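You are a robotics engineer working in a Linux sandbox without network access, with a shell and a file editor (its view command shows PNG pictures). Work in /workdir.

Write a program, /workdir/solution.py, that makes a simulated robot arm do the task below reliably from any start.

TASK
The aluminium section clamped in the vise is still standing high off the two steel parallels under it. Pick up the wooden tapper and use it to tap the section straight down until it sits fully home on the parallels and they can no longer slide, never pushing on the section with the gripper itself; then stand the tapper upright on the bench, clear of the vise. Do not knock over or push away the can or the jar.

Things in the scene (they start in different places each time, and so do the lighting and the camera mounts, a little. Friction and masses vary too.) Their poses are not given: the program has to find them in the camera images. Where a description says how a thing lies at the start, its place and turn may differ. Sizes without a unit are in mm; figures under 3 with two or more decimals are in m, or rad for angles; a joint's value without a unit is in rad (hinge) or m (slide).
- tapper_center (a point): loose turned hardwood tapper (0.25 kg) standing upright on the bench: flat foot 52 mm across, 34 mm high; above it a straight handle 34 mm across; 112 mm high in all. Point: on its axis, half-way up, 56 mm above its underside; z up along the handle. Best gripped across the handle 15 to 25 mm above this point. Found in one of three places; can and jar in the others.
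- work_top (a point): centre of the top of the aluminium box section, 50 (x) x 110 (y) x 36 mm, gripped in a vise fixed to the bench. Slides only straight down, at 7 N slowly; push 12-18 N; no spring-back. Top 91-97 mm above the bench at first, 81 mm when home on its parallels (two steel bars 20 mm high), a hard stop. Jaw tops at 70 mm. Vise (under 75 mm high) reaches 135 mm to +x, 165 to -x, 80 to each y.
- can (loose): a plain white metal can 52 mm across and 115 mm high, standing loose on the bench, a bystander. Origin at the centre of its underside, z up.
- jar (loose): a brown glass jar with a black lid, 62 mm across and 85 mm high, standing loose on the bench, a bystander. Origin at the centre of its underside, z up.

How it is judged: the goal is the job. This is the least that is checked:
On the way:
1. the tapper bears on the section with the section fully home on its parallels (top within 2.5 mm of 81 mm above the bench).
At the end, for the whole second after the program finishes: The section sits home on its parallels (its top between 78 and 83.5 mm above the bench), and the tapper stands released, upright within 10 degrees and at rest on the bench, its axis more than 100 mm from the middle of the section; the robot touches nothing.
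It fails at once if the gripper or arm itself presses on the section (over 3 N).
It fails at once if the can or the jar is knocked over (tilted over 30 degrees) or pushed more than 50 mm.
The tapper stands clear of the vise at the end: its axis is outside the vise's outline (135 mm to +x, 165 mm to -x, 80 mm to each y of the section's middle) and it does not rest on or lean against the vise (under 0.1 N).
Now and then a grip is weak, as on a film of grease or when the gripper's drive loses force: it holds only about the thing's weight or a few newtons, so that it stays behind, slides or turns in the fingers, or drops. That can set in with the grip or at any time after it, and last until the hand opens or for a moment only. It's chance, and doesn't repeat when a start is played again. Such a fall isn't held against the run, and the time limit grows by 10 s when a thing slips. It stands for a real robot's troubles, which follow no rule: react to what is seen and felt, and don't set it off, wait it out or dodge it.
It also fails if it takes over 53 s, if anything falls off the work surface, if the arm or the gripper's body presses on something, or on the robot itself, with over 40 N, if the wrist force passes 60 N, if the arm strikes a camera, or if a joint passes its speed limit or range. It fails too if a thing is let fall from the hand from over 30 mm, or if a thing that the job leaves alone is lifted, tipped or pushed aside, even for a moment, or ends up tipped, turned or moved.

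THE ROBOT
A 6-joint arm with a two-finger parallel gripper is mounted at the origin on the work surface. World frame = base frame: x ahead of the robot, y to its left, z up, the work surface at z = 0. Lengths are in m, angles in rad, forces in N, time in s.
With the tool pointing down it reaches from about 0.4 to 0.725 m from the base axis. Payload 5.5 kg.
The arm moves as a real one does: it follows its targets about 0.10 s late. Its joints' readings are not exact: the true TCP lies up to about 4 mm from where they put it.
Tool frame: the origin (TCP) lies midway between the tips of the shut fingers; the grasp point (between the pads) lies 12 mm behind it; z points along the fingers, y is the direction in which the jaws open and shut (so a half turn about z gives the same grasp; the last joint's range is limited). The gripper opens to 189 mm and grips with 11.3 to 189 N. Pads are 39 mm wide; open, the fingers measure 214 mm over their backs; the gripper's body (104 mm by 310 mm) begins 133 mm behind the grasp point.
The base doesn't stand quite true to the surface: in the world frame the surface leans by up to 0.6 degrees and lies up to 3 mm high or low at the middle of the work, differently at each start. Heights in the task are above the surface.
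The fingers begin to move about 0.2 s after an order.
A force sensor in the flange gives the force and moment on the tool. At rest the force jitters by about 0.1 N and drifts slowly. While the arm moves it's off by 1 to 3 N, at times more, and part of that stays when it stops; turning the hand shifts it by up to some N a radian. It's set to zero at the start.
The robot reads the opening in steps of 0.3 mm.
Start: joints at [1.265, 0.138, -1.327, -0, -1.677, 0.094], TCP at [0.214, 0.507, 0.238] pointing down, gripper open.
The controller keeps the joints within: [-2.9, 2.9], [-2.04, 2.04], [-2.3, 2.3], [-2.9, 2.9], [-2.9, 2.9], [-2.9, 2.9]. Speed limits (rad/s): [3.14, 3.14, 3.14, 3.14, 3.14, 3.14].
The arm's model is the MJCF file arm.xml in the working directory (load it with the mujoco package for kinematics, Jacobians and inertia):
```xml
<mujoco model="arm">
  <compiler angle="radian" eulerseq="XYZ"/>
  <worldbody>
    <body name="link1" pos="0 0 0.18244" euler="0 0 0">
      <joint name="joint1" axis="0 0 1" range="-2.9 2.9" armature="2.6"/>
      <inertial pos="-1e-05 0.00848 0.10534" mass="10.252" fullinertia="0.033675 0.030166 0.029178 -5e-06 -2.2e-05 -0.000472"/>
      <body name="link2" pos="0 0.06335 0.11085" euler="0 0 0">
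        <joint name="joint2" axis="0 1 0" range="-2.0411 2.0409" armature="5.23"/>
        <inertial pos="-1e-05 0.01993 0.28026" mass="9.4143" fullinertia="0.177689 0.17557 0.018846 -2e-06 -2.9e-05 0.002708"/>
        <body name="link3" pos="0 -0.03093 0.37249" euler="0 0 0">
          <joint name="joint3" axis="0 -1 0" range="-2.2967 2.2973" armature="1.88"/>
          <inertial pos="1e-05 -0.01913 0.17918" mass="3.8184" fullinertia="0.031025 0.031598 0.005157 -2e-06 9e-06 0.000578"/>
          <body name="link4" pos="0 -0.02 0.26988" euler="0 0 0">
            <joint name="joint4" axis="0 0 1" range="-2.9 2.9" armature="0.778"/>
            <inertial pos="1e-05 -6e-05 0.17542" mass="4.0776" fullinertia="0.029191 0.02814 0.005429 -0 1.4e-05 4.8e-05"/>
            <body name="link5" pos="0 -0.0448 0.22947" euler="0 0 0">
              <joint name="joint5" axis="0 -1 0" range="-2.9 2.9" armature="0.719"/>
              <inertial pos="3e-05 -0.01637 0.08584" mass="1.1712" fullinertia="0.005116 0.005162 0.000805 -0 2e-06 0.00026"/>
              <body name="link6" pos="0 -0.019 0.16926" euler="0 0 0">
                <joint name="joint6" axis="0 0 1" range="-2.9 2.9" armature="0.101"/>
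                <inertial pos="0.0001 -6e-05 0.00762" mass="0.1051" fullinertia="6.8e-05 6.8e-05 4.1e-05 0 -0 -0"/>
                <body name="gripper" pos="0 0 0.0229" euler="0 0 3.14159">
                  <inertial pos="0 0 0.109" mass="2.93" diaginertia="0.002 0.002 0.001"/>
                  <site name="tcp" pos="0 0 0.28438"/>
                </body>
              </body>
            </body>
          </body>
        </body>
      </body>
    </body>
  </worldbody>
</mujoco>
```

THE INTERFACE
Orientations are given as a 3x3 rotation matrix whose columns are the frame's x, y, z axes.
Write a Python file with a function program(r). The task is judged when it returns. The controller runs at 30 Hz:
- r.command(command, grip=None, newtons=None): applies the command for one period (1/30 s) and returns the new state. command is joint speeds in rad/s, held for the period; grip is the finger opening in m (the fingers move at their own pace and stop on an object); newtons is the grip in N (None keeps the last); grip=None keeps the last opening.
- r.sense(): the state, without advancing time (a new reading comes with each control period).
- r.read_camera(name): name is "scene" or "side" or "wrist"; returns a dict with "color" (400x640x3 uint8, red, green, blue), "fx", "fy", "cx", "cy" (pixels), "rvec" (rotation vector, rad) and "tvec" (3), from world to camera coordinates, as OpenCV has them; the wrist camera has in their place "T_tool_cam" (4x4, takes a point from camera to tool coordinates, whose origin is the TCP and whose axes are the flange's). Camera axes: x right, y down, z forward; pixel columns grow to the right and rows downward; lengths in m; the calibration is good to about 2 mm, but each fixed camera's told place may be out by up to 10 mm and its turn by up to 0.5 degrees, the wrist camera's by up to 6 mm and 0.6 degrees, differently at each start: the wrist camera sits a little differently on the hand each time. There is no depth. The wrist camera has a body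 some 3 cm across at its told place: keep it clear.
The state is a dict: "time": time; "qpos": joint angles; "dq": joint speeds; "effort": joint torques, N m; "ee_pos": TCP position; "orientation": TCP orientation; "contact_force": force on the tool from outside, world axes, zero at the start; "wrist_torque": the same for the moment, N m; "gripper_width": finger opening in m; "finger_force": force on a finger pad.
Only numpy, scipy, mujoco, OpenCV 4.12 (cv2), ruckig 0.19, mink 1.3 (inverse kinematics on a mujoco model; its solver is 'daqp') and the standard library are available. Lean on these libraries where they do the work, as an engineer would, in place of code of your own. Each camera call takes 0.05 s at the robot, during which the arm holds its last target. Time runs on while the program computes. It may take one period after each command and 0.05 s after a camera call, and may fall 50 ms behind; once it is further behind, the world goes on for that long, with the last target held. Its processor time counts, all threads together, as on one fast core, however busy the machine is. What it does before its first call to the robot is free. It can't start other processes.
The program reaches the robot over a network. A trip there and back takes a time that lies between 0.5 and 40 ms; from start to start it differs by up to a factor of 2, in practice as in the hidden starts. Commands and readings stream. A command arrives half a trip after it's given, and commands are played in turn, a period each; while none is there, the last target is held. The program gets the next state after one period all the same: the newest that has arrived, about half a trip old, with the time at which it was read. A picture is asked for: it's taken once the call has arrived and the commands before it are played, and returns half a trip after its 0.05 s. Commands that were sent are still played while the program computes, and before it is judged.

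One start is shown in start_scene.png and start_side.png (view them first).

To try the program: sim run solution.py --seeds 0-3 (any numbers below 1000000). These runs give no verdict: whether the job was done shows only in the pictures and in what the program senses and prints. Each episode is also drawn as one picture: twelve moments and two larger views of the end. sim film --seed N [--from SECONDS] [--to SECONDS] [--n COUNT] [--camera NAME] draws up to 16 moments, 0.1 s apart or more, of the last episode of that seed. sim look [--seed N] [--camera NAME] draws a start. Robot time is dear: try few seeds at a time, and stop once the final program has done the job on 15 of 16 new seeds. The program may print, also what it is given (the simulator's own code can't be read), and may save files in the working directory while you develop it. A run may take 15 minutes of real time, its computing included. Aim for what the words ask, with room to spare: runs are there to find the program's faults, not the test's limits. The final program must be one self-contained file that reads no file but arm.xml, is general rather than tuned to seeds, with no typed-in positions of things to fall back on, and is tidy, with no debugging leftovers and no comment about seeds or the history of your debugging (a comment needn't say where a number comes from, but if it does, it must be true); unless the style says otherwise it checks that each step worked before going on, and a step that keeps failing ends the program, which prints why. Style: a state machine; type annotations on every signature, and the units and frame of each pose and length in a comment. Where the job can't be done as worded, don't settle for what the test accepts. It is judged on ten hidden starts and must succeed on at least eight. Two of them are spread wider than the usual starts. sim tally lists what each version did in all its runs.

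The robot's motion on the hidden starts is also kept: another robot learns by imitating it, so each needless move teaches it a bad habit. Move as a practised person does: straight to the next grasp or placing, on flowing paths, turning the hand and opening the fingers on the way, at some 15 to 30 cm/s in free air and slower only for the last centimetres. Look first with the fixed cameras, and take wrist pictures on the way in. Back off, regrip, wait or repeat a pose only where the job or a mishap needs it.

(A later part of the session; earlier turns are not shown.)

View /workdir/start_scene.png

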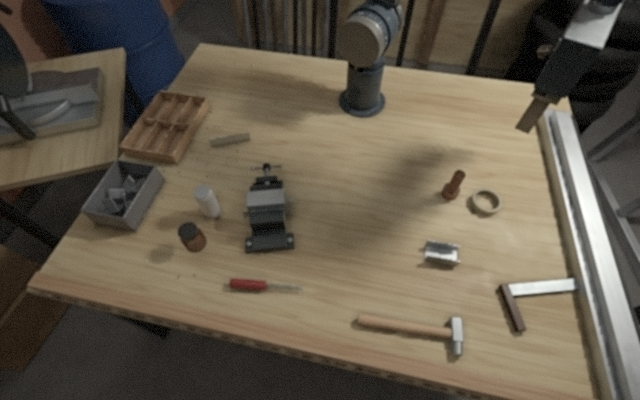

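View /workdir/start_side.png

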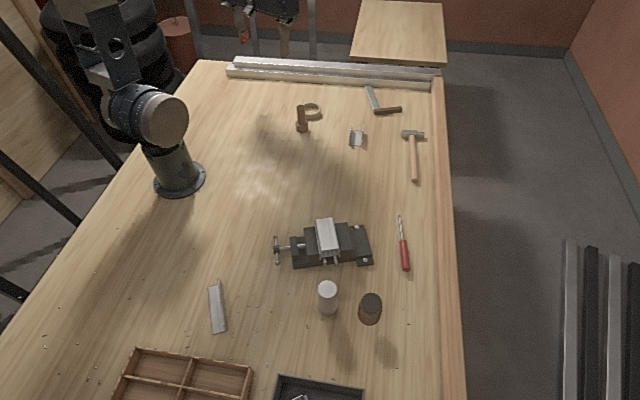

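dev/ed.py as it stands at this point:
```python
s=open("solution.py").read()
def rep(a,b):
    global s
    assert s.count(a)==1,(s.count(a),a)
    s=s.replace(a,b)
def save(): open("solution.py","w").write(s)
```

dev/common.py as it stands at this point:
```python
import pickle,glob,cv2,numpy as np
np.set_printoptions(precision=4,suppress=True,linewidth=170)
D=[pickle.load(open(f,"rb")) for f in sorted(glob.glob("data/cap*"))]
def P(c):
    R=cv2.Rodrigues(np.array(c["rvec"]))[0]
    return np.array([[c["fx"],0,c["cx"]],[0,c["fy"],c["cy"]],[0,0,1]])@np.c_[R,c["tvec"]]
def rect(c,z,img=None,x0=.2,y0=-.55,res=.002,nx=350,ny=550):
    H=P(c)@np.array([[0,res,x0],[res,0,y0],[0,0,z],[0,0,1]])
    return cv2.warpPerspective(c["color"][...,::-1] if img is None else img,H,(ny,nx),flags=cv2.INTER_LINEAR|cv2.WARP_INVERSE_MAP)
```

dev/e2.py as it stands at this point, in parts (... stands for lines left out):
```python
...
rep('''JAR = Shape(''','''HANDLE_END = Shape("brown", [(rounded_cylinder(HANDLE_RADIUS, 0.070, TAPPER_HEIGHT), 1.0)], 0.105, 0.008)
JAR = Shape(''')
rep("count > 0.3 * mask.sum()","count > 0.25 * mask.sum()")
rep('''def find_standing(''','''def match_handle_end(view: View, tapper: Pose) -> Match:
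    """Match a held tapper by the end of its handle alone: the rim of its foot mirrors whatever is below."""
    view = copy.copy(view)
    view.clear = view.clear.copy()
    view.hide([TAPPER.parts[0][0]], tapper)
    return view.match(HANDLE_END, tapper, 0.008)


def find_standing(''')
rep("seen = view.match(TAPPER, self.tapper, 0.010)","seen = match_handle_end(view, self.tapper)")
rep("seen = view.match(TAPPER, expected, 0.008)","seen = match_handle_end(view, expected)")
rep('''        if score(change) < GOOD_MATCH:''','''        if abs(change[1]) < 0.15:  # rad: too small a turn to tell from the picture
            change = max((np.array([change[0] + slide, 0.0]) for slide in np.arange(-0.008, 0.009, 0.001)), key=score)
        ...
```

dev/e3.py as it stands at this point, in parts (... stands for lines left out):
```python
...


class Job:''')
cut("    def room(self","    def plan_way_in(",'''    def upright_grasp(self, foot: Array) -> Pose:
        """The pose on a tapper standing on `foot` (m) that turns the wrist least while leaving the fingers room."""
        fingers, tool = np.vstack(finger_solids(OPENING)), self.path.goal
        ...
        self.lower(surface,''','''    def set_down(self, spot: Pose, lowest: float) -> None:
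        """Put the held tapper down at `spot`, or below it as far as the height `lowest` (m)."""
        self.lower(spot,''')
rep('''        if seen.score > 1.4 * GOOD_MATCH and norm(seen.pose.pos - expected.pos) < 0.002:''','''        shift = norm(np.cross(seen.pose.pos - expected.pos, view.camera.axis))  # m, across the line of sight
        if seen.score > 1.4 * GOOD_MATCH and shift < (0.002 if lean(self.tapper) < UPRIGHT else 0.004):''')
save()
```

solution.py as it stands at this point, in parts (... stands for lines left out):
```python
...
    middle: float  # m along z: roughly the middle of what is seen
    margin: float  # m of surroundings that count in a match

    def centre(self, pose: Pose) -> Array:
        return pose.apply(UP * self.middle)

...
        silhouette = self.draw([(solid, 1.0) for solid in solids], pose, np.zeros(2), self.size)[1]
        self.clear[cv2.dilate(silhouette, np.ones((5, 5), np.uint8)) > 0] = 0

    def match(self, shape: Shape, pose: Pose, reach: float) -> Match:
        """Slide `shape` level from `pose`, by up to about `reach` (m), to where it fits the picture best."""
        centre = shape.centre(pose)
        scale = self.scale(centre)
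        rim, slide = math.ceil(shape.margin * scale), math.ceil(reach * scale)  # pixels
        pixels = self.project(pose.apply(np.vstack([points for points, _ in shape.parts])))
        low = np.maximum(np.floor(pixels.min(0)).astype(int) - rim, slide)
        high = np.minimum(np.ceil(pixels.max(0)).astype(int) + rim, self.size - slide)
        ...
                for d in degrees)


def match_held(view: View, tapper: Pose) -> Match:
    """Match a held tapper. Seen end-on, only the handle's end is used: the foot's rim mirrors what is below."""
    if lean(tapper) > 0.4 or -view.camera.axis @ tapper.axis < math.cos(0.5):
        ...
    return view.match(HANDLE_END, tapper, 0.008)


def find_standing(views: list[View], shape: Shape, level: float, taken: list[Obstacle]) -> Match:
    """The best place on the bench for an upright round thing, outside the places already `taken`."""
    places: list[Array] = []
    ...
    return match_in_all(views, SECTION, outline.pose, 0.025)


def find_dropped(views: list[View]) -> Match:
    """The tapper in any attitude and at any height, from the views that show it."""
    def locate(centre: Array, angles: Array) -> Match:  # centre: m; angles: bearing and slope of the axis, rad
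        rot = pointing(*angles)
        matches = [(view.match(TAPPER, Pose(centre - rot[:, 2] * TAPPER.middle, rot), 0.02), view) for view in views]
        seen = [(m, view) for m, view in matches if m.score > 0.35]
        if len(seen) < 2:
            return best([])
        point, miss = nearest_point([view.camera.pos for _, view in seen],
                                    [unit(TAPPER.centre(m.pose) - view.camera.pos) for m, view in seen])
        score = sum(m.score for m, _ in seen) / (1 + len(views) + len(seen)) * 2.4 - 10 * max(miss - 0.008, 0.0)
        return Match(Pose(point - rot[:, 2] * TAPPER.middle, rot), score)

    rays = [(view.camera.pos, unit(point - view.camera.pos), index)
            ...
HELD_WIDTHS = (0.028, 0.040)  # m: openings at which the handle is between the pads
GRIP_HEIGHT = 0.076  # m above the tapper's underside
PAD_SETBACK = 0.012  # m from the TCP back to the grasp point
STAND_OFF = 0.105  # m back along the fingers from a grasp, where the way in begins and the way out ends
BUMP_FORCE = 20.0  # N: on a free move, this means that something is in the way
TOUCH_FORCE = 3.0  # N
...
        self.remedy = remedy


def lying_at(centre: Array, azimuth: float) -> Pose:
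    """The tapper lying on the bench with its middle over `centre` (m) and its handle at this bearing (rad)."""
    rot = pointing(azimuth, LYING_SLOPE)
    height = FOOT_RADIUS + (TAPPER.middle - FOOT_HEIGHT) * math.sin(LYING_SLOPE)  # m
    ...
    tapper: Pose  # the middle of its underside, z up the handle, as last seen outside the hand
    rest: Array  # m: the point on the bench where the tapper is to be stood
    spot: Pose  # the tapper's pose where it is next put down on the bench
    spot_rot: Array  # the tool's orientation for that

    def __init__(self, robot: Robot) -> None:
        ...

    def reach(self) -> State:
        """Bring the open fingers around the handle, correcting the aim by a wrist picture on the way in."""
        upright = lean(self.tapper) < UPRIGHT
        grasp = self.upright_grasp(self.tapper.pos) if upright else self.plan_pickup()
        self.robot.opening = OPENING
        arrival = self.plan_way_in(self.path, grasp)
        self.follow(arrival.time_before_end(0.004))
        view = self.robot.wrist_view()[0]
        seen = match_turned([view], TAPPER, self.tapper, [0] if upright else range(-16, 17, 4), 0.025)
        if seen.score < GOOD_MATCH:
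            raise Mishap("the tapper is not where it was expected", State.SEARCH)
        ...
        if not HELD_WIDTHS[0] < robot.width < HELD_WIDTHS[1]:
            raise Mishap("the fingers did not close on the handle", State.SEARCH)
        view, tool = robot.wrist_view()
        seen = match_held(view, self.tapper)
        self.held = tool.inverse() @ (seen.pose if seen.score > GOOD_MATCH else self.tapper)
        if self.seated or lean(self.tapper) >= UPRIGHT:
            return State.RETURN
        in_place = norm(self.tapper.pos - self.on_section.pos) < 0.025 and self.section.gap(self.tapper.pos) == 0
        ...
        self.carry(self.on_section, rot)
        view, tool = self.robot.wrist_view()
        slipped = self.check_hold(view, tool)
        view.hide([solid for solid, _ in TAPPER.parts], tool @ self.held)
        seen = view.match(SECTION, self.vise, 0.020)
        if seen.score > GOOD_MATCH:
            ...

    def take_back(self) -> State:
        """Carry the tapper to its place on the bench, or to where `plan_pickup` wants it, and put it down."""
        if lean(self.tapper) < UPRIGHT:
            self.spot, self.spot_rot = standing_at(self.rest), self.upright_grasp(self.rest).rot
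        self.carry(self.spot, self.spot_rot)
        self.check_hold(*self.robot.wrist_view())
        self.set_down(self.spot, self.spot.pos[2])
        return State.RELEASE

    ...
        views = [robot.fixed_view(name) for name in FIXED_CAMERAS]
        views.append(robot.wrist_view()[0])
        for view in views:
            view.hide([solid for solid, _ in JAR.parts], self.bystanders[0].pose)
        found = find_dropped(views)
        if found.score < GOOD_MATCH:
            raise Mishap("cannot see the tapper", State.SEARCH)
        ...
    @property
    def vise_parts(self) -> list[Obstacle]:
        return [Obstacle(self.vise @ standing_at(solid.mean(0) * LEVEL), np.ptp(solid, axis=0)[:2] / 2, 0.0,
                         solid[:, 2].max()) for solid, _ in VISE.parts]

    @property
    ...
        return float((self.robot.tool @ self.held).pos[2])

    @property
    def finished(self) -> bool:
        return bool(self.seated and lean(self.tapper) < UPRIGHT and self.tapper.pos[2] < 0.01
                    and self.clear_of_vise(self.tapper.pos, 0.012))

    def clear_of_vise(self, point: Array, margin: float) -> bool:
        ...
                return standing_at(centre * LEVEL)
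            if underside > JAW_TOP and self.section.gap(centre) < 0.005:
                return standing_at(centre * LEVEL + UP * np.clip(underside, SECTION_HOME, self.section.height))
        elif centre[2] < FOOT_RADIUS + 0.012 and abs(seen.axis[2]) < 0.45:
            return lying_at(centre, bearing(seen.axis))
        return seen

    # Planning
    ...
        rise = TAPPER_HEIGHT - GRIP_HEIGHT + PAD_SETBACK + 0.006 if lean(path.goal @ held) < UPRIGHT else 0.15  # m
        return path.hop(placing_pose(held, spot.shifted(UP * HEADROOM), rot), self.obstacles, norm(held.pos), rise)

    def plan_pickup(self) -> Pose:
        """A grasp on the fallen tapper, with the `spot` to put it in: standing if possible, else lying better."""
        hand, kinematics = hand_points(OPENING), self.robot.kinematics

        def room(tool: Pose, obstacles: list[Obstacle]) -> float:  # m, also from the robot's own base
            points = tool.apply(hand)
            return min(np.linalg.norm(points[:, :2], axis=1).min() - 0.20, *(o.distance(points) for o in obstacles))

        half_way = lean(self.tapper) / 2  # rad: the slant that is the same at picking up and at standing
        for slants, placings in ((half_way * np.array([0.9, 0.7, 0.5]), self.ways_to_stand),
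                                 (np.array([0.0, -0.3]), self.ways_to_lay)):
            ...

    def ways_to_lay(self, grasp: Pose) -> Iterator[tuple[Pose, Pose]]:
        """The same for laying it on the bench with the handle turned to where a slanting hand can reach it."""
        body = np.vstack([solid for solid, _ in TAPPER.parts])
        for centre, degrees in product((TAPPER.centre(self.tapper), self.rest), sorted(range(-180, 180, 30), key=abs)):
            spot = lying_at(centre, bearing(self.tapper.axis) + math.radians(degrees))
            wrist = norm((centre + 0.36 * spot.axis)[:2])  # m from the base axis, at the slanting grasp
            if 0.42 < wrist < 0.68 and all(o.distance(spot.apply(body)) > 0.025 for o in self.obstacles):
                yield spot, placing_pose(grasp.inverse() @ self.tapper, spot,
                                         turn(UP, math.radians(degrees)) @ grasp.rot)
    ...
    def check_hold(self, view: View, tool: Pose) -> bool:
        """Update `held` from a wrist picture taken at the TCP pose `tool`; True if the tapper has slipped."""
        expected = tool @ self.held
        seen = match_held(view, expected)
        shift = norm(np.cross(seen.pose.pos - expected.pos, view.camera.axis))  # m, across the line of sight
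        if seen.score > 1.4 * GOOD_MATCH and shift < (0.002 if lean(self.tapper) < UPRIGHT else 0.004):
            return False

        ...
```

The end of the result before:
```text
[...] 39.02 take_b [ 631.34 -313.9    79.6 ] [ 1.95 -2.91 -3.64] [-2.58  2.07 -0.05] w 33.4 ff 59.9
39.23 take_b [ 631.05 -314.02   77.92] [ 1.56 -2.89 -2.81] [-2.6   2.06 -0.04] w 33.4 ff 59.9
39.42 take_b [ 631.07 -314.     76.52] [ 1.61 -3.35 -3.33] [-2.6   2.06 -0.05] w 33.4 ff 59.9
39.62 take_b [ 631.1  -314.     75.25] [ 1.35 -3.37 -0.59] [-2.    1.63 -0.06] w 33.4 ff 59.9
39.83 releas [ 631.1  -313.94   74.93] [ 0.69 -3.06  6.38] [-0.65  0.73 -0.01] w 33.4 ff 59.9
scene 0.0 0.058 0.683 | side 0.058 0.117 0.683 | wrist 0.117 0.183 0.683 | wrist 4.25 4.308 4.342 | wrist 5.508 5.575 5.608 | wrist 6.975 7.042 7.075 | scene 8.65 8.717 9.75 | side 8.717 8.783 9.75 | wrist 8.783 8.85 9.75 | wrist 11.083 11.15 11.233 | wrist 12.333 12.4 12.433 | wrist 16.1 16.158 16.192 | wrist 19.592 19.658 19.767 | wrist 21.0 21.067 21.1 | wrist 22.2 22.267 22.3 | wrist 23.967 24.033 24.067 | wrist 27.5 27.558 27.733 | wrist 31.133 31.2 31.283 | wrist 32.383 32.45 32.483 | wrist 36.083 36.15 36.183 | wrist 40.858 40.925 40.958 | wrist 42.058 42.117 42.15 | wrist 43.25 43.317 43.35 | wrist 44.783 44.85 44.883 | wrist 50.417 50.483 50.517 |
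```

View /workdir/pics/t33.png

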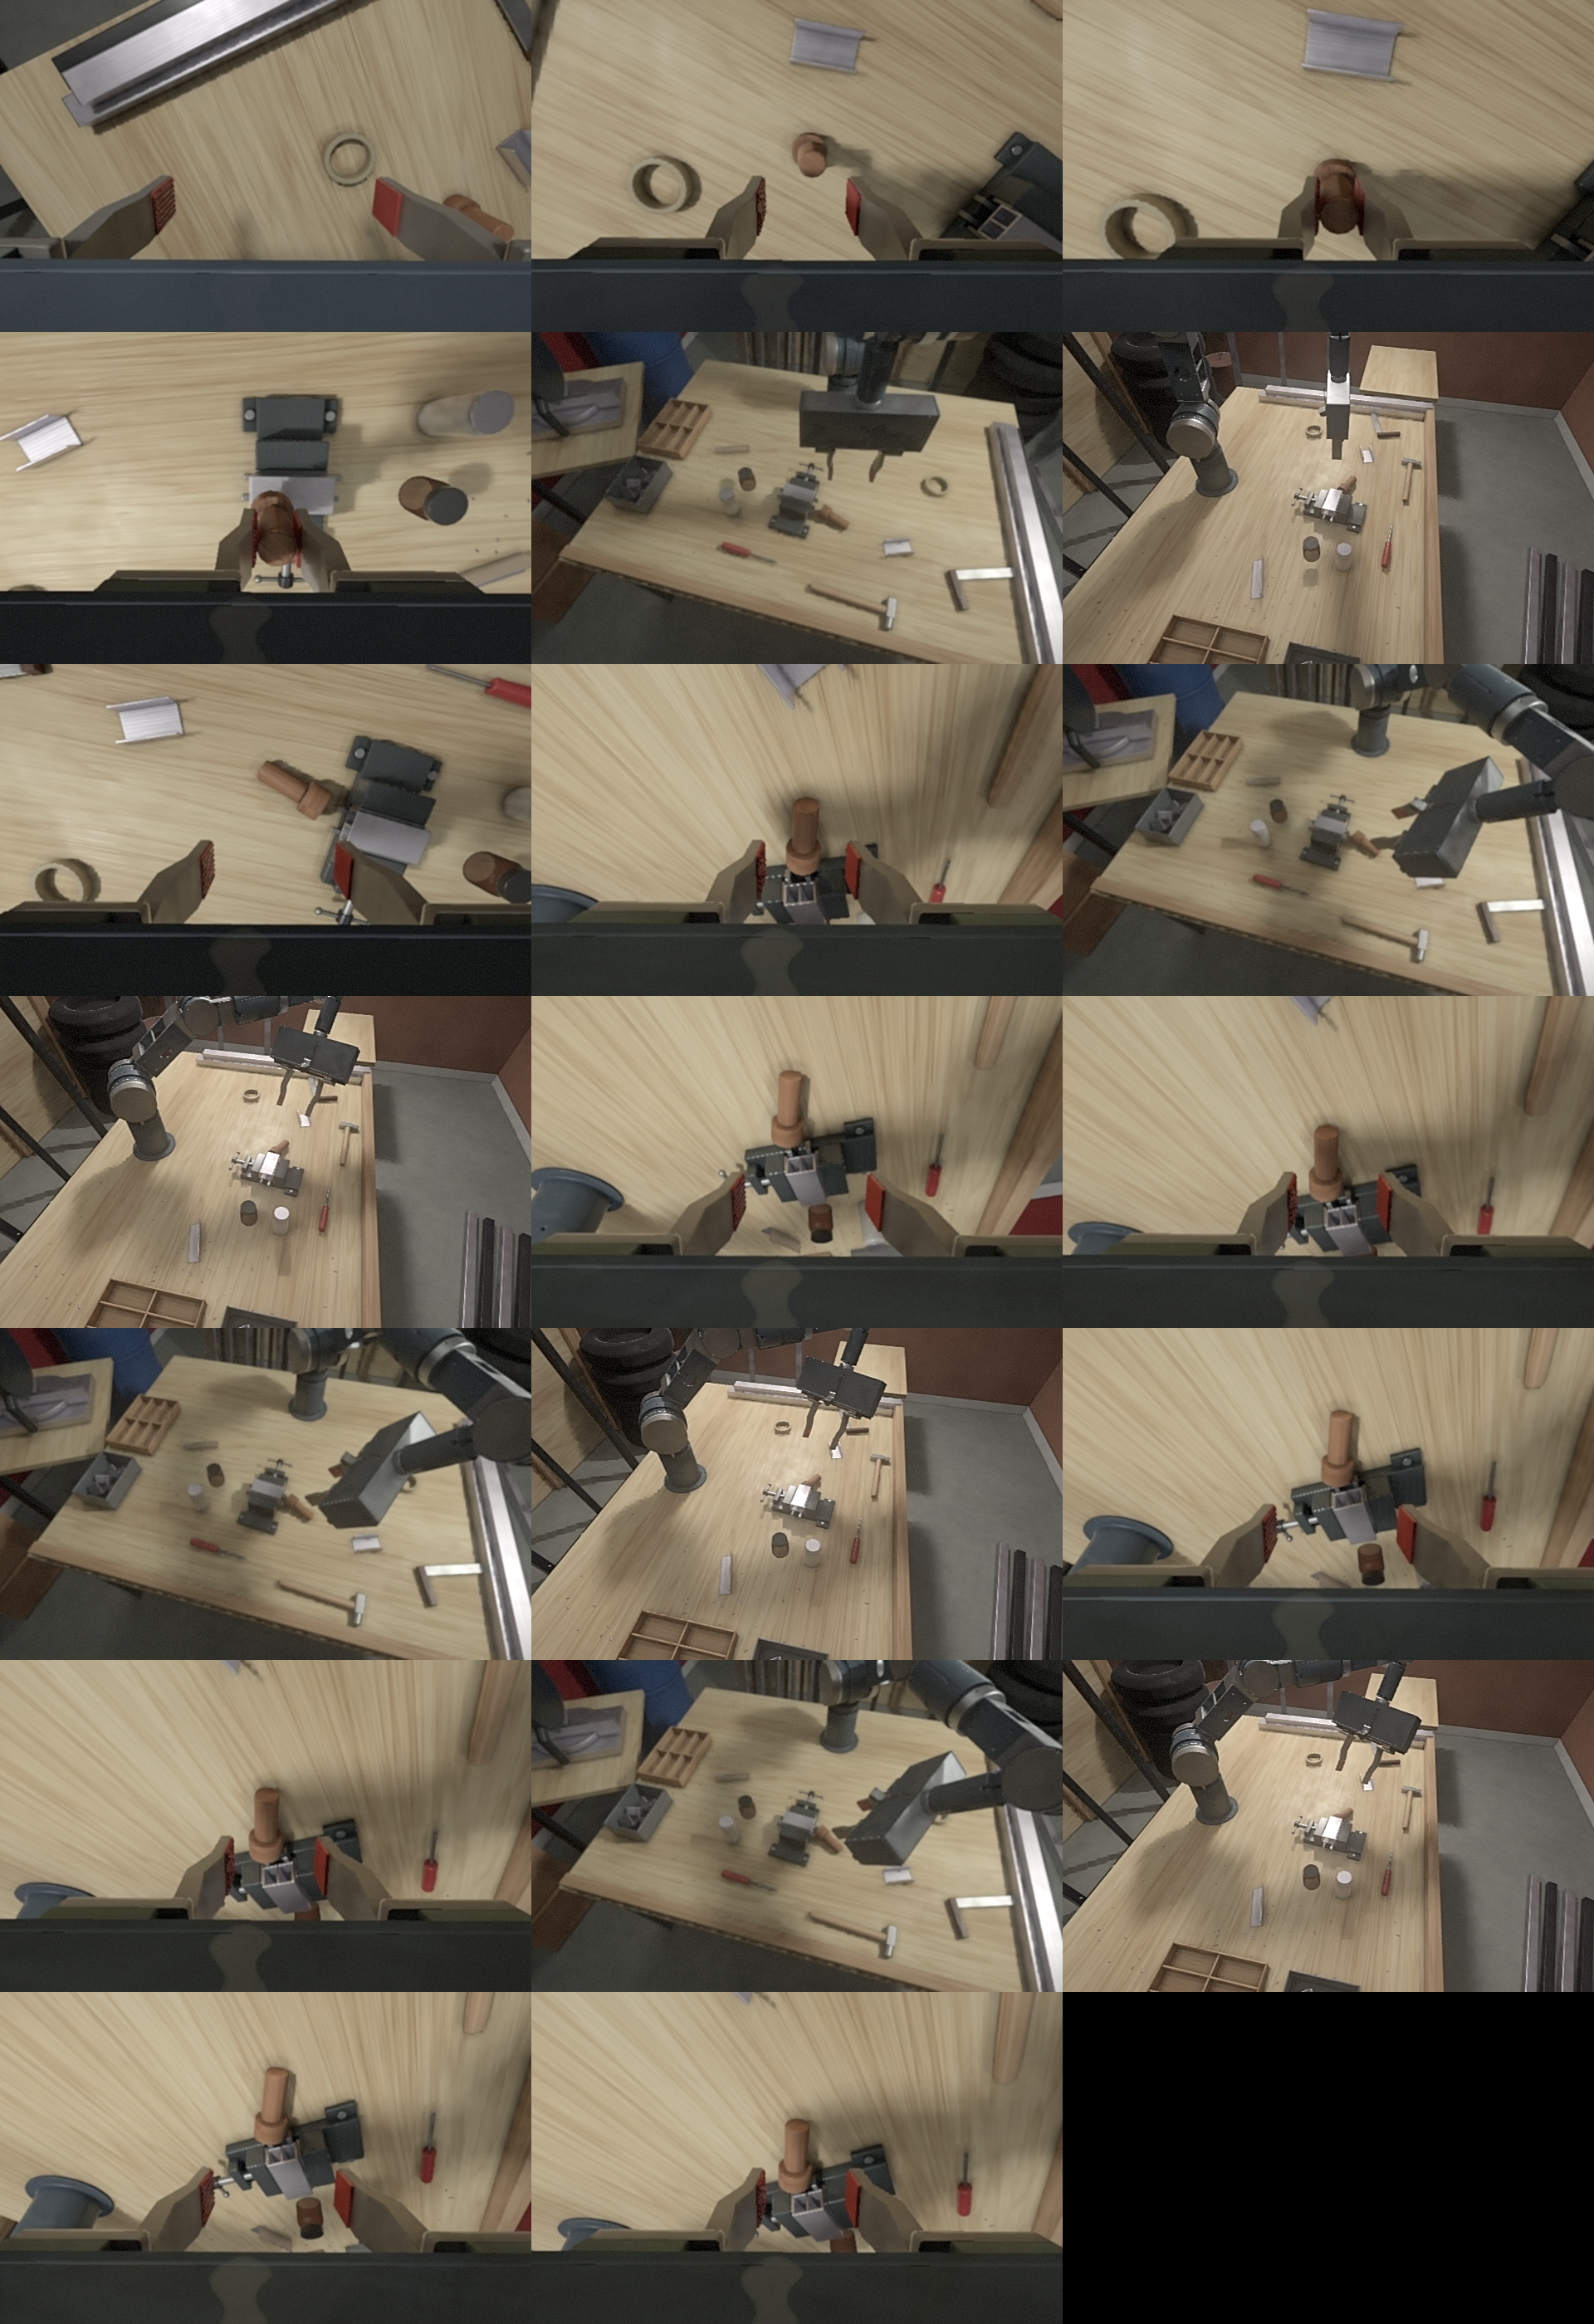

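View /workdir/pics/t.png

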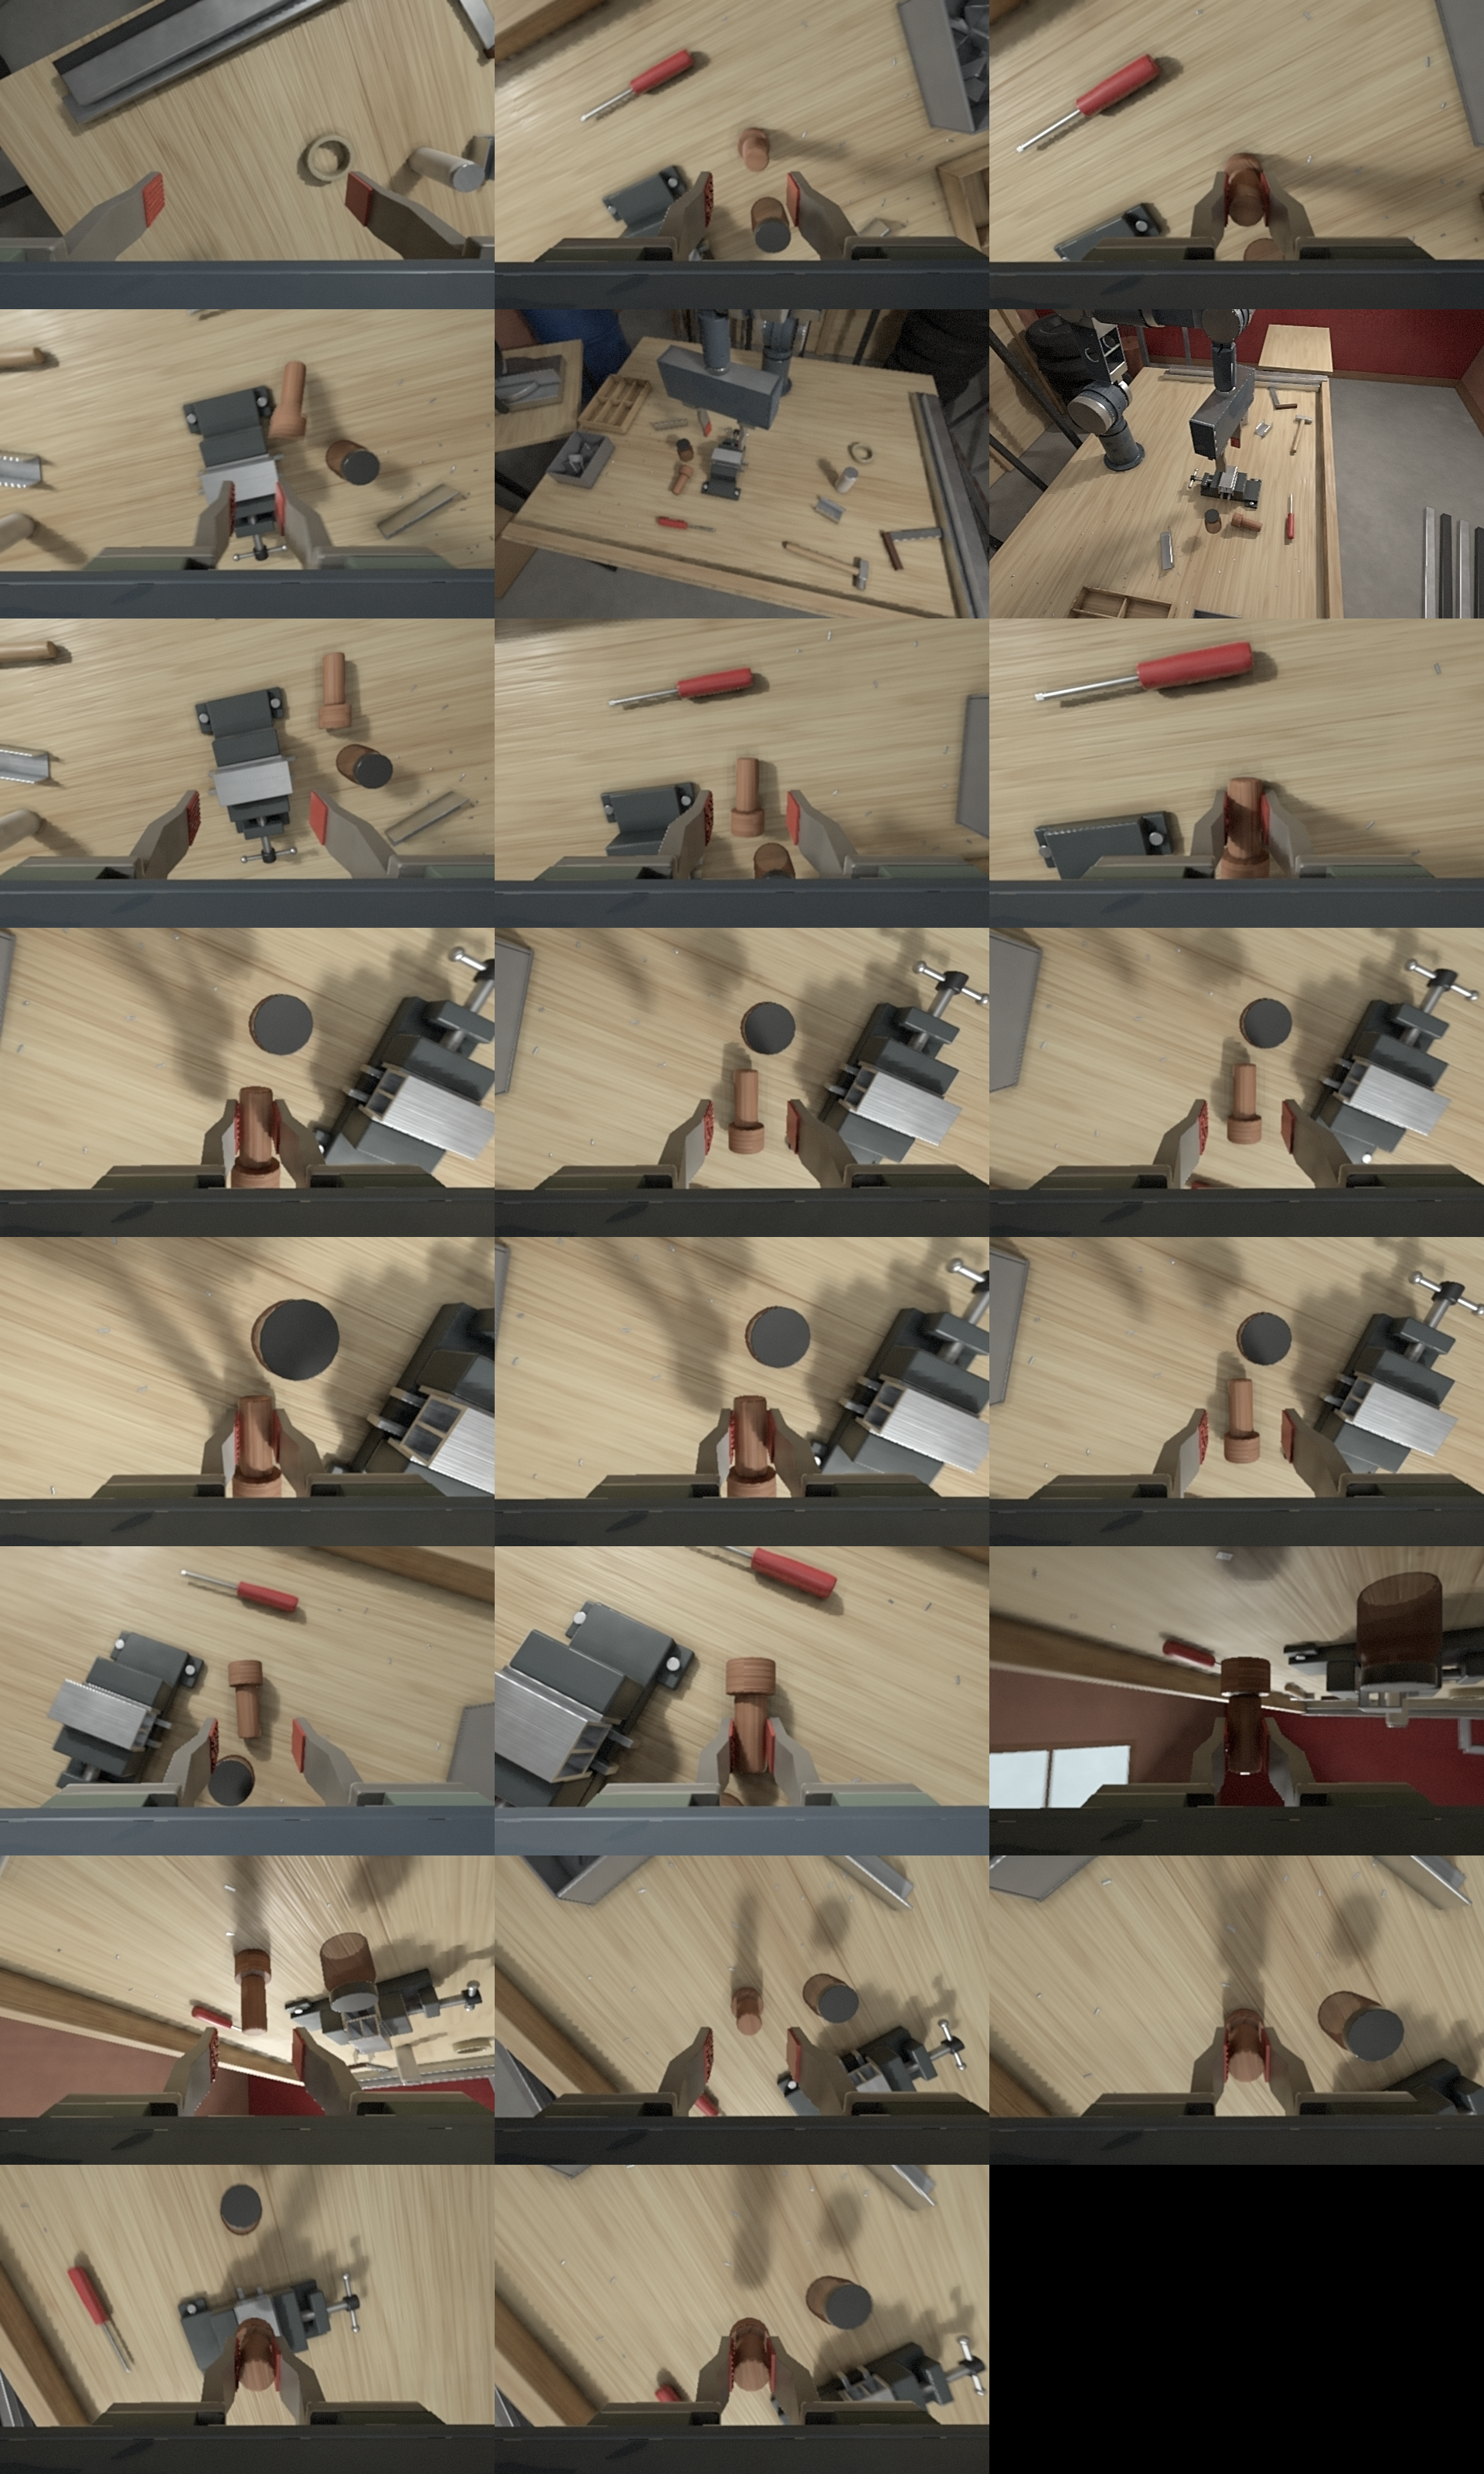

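```bash
cd /workdir; cat > dev/e4.py <<'E'
from ed import *
import ed
def cut(a,b,new):
    i=ed.s.index(a); j=ed.s.index(b,i); ed.s=ed.s[:i]+new+ed.s[j:]
rep('''    def match(self, shape''','''    def without(self, solids: Iterable[Array], pose: Pose) -> View:
        """A copy of this view in which these solids (m, in the frame `pose`) are hidden as well."""
        view = copy.copy(self)
        view.clear = self.clear.copy()
        view.hide(solids, pose)
        return view

    def match(self, shape''')
rep('''    def centre(self, pose''','''    @property
    def solids(self) -> list[Array]:
        return [solid for solid, _ in self.parts]

    def centre(self, pose''')
rep("np.vstack([points for points, _ in shape.parts])","np.vstack(shape.solids)")
rep("view.hide([solid for solid, _ in TAPPER.parts], tool","view.hide(TAPPER.solids, tool")
rep("[solid for solid, _ in JAR.parts]","JAR.solids")
rep("for solid, _ in VISE.parts]","for solid in VISE.solids]")
rep("        body = np.vstack([solid for solid, _ in TAPPER.parts])\n","        body = np.vstack(TAPPER.solids)\n")
cut("def match_held(","def find_standing(",'''def match_handle_end(view: View, tapper: Pose) -> Match:
    """Match a tapper held upright by the end of its handle alone: the rim of its foot mirrors what is below."""
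    return view.without(TAPPER.solids[:1], tapper).match(HANDLE_END, tapper, 0.008)


''')
rep('''        seen = match_held(view, self.tapper)
''','''        seen = view.match(TAPPER, self.tapper, 0.008) if self.fallen else match_handle_end(view, self.tapper)
''')
rep("match_held(view, expected)","match_handle_end(view, expected)")
rep('''        shift = norm(np.cross(seen.pose.pos - expected.pos, view.camera.axis))  # m, across the line of sight
        if seen.score > 1.4 * GOOD_MATCH and shift < (0.002 if lean(self.tapper) < UPRIGHT else 0.004):''','''        if seen.score > 1.4 * GOOD_MATCH and norm(seen.pose.pos - expected.pos) < 0.002:''')
rep('''        if lean(self.tapper) < UPRIGHT:
            self.spot, self.spot_rot = standing_at(self.rest), self.upright_grasp(self.rest).rot
        self.carry(self.spot, self.spot_rot)
        self.check_hold(*self.robot.wrist_view())
''','''        if self.fallen:
            self.carry(self.spot, self.spot_rot)
        else:
            self.spot = standing_at(self.rest)
            self.carry(self.spot, self.upright_grasp(self.rest).rot)
            self.check_hold(*self.robot.wrist_view())
''')
rep("    spot_rot: Array  # the tool's orientation for that","    spot_rot: Array  # the tool's orientation for that, after a fall")
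rep('''        upright = lean(self.tapper) < UPRIGHT
        grasp = self.upright_grasp(self.tapper.pos) if upright else self.plan_pickup()''','''        grasp = self.plan_pickup() if self.fallen else self.upright_grasp(self.tapper.pos)''')
rep("[0] if upright else range(-16, 17, 4)","range(-16, 17, 4) if self.fallen else [0]")
rep("self.seated or lean(self.tapper) >= UPRIGHT","self.seated or self.fallen")
rep("self.seated and lean(self.tapper) < UPRIGHT and self.tapper.pos[2] < 0.01\n                    and","self.seated and not self.fallen and self.tapper.pos[2] < 0.01\n                    and")
rep('''    @property
    def finished(''','''    @property
    def fallen(self) -> bool:
        return lean(self.tapper) > UPRIGHT

    @property
    def finished(''')
rep('''def find_dropped(views: list[View]) -> Match:
    """The tapper in any attitude and at any height, from the views that show it."""
''','''def find_dropped(views: list[View], vise: Pose) -> Match:
    """The tapper in any attitude and at any height, from the views that show it."""
    low_views = [view.without(VISE.solids, vise) for view in views]  # the vise may hide what lies beside it

''')
rep('''        matches = [(view.match(TAPPER, Pose(centre - rot[:, 2] * TAPPER.middle, rot), 0.02), view) for view in views]
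''','''        guess = Pose(centre - rot[:, 2] * TAPPER.middle, rot)
        beside_vise = np.any(np.abs(vise.inverse().apply(centre) - VISE_MIDDLE)[:2] > VISE_HALF)
        matches = [(view.match(TAPPER, guess, 0.02), view) for view in (low_views if beside_vise else views)]
''')
rep("find_dropped(views)","find_dropped(views, self.vise)")
rep('''        score = sum(m.score for m, _ in seen) / (1 + len(views) + len(seen)) * 2.4 - 10 * max(miss - 0.008, 0.0)
''','''        support = 0.9 + 0.1 * len(seen) / len(views)  # a match in more of the views counts for more
        score = support * float(np.mean(sorted(m.score for m, _ in seen)[-2:])) - 10 * max(miss - 0.008, 0.0)
''')
rep('''        elif centre[2] < FOOT_RADIUS + 0.012 and abs(seen.axis[2]) < 0.45:
            return lying_at(centre, bearing(seen.axis))
''','''        elif abs(seen.axis[2]) < 0.45:
            handle = seen.apply(UP * GRIP_HEIGHT)
            off_vise = all(part.gap(handle) > HANDLE_RADIUS for part in self.vise_parts)
            if handle[2] < HANDLE_RADIUS + (0.028 if off_vise else 0.012):
                return lying_at(centre, bearing(seen.axis))
''')
cut("        hand, kinematics = hand_points","        half_way =","        kinematics = self.robot.kinematics\n")
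rep('''    def plan_pickup(self)''','''    def room(self, tool: Pose, obstacles: list[Obstacle]) -> float:
        """Room (m) around the open hand at this TCP pose: to the obstacles, the arm's base and low clutter."""
        points = tool.apply(HAND_POINTS)
        to_base = np.linalg.norm(points[:, :2], axis=1).min() - BASE_RADIUS
        to_clutter = tool.apply(np.vstack(WRIST_SOLIDS))[:, 2].min() - CLUTTER_HEIGHT
        return float(min(to_base, to_clutter, *(obstacle.distance(points) for obstacle in obstacles)))

    def plan_pickup(self)''')
i=ed.s.index("    def room(self"); j=ed.s.index("    def plan_pickup")
body=ed.s[i:j]; ed.s=ed.s[:i]+ed.s[j:]
body="".join(l[4:] if l.startswith("    ") else l for l in body.splitlines(True)).replace("self, ","")
rep("def lying_at(",body+"\ndef lying_at(")
rep("STAND_OFF =","HAND_POINTS = hand_points(OPENING)\nBASE_RADIUS, CLUTTER_HEIGHT = 0.20, 0.035  # m: around the arm's base and above the bench, kept free of the wrist\nSTAND_OFF =")
rep('''            if 0.42 < wrist < 0.68 and all(o.distance(spot.apply(body)) > 0.025 for o in self.obstacles):''','''            if (0.42 < wrist < 0.68 and all(o.distance(spot.apply(body)) > 0.025 for o in self.obstacles)
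                    and room(slanted_grasp(spot, 0.45 * lean(spot), math.pi), self.obstacles) > 0.012):''')
save()
E
python3 dev/e4.py
cat > dev/t6.py <<'E'
import sys,time; sys.path.insert(0,".")
from common import *
from solution import *
class L:
    def __init__(s,d): s.d=d
    def sense(s): return s.d["state"]
    def read_camera(s,n): return s.d[n]
K=Kinematics()
for f in sorted(glob.glob(f"data/run*"))[-5:]:
    log,sh=pickle.load(open(f,"rb"))
    j=Job(Robot(L({"state":sh[2][3],**{s[0]:s[1] for s in sh[:3]}}),K)); j.survey(); rob=j.robot
    n,d,a,b,_=sh[3]; rob.link=L({"state":b,"wrist":d}); rob.state=a; j.tapper=rob.wrist_view()[0].match(TAPPER,j.tapper,.025).pose; j.align_fixed_cameras(); j.rest=j.choose_rest()
    for k in range(4,len(sh)-2):
        if sh[k][0]=="scene":
            rob.link=L({"state":sh[k+2][3],**{s[0]:s[1] for s in sh[k:k+3]}}); rob.state=sh[k+2][2]
            vs=[rob.fixed_view(n) for n in FIXED_CAMERAS]+[rob.wrist_view()[0]]
            for v in vs: v.hide(JAR.solids,j.bystanders[0].pose)
            t=time.process_time(); m=find_dropped(vs,j.vise); j.tapper=j.settled(m.pose)
            print(f[-8:],f"{time.process_time()-t:.2f} {m.score:.2f}",(m.pose.pos*1e3).round(),m.pose.axis.round(2),"->",(j.tapper.pos*1e3).round(),j.tapper.axis.round(2))
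    last=j
# coverage of pickup planning
rng=np.random.default_rng(0); from collections import Counter; C=Counter(); T=[]
for d in D[:8]:
    j=Job(Robot(L(d),K)); j.survey(); j.rest=j.choose_rest(); home=j.tapper.pos
    for _ in range(6):
        while True:
            c=home+(j.vise.pos-home)*rng.uniform(0,.8)+rng.normal(0,.04,3); p=lying_at(c,rng.uniform(-3.14,3.14))
            if all(o.distance(p.apply(np.vstack(TAPPER.solids)))>.002 for o in j.vise_parts+j.bystanders): break
        j.robot.joints=np.array(d["state"]["qpos"]); P0=Path(K.pose(j.robot.joints)); P0.add(Pose(c*LEVEL+UP*.2,hand_down(bearing(c)))); j.robot.joints=K.trace(P0,j.robot.joints); j.path=Path(P0.goal)
        j.tapper=p; t=time.process_time()
        try: j.plan_pickup(); C["stand" if lean(j.spot)<.1 else "lay"]+=1
        except Mishap: C["none"]+=1; print("none",c.round(2),p.axis.round(1),[round(room(slanted_grasp(p,0,0),[o]),3) for o in (j.section,*j.bystanders)])
        T.append(time.process_time()-t)
print(C,np.max(T),np.mean(T))
E
python3 dev/t6.py
```

```text
4656.pkl 1.03 0.94 [ 568. -256.   18.] [ 1.   -0.08  0.04] -> [ 569. -256.   30.] [ 0.99 -0.08 -0.11]
4656.pkl 0.99 0.94 [ 569. -258.   13.] [ 0.99 -0.05  0.12] -> [ 569. -258.   30.] [ 0.99 -0.05 -0.11]
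4656.pkl 0.97 0.94 [ 569. -258.   13.] [ 0.99 -0.05  0.13] -> [ 569. -258.   30.] [ 0.99 -0.05 -0.11]
4656.pkl 0.86 0.94 [ 569. -259.   13.] [ 0.99 -0.04  0.13] -> [ 569. -259.   30.] [ 0.99 -0.04 -0.11]
7258.pkl 2.03 0.70 [475. 198.  16.] [-0.3   0.95 -0.04] -> [474. 198.  30.] [-0.29  0.95 -0.11]
6234.pkl 1.02 0.94 [ 569. -260.   12.] [ 0.99 -0.04  0.14] -> [ 569. -260.   30.] [ 0.99 -0.04 -0.11]
1749.pkl 1.38 0.89 [611. -55.  93.] [-0.03  0.    1.  ] -> [609. -55.  93.] [0. 0. 1.]
0458.pkl 1.01 0.92 [561.  30.  28.] [ 0.33  0.94 -0.1 ] -> [561.  30.  30.] [ 0.33  0.94 -0.11]
0458.pkl 1.45 0.93 [531.  30.  23.] [ 0.4   0.91 -0.08] -> [531.  30.  30.] [ 0.4   0.91 -0.11]
0458.pkl 1.35 0.93 [533.  16.  27.] [ 0.43  0.89 -0.11] -> [533.  16.  30.] [ 0.43  0.89 -0.11]
0458.pkl 1.58 0.93 [532.  13.  27.] [ 0.49  0.86 -0.1 ] -> [532.  13.  30.] [ 0.49  0.86 -0.11]
none [ 0.65 -0.24 -0.02] [-0.8 -0.6 -0.1] [0.058, 0.114, 0.0]
none [ 0.61 -0.19  0.02] [-1.  -0.  -0.1] [0.047, 0.08, 0.114]
none [ 0.64 -0.21  0.05] [ 0.1 -1.  -0.1] [0.075, 0.077, 0.114]
none [ 0.69 -0.15  0.03] [ 0.7 -0.7 -0.1] [0.109, 0.114, 0.114]
Counter({'stand': 29, 'lay': 15, 'none': 4}) 0.18105749900000134 0.07006211118749979
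```

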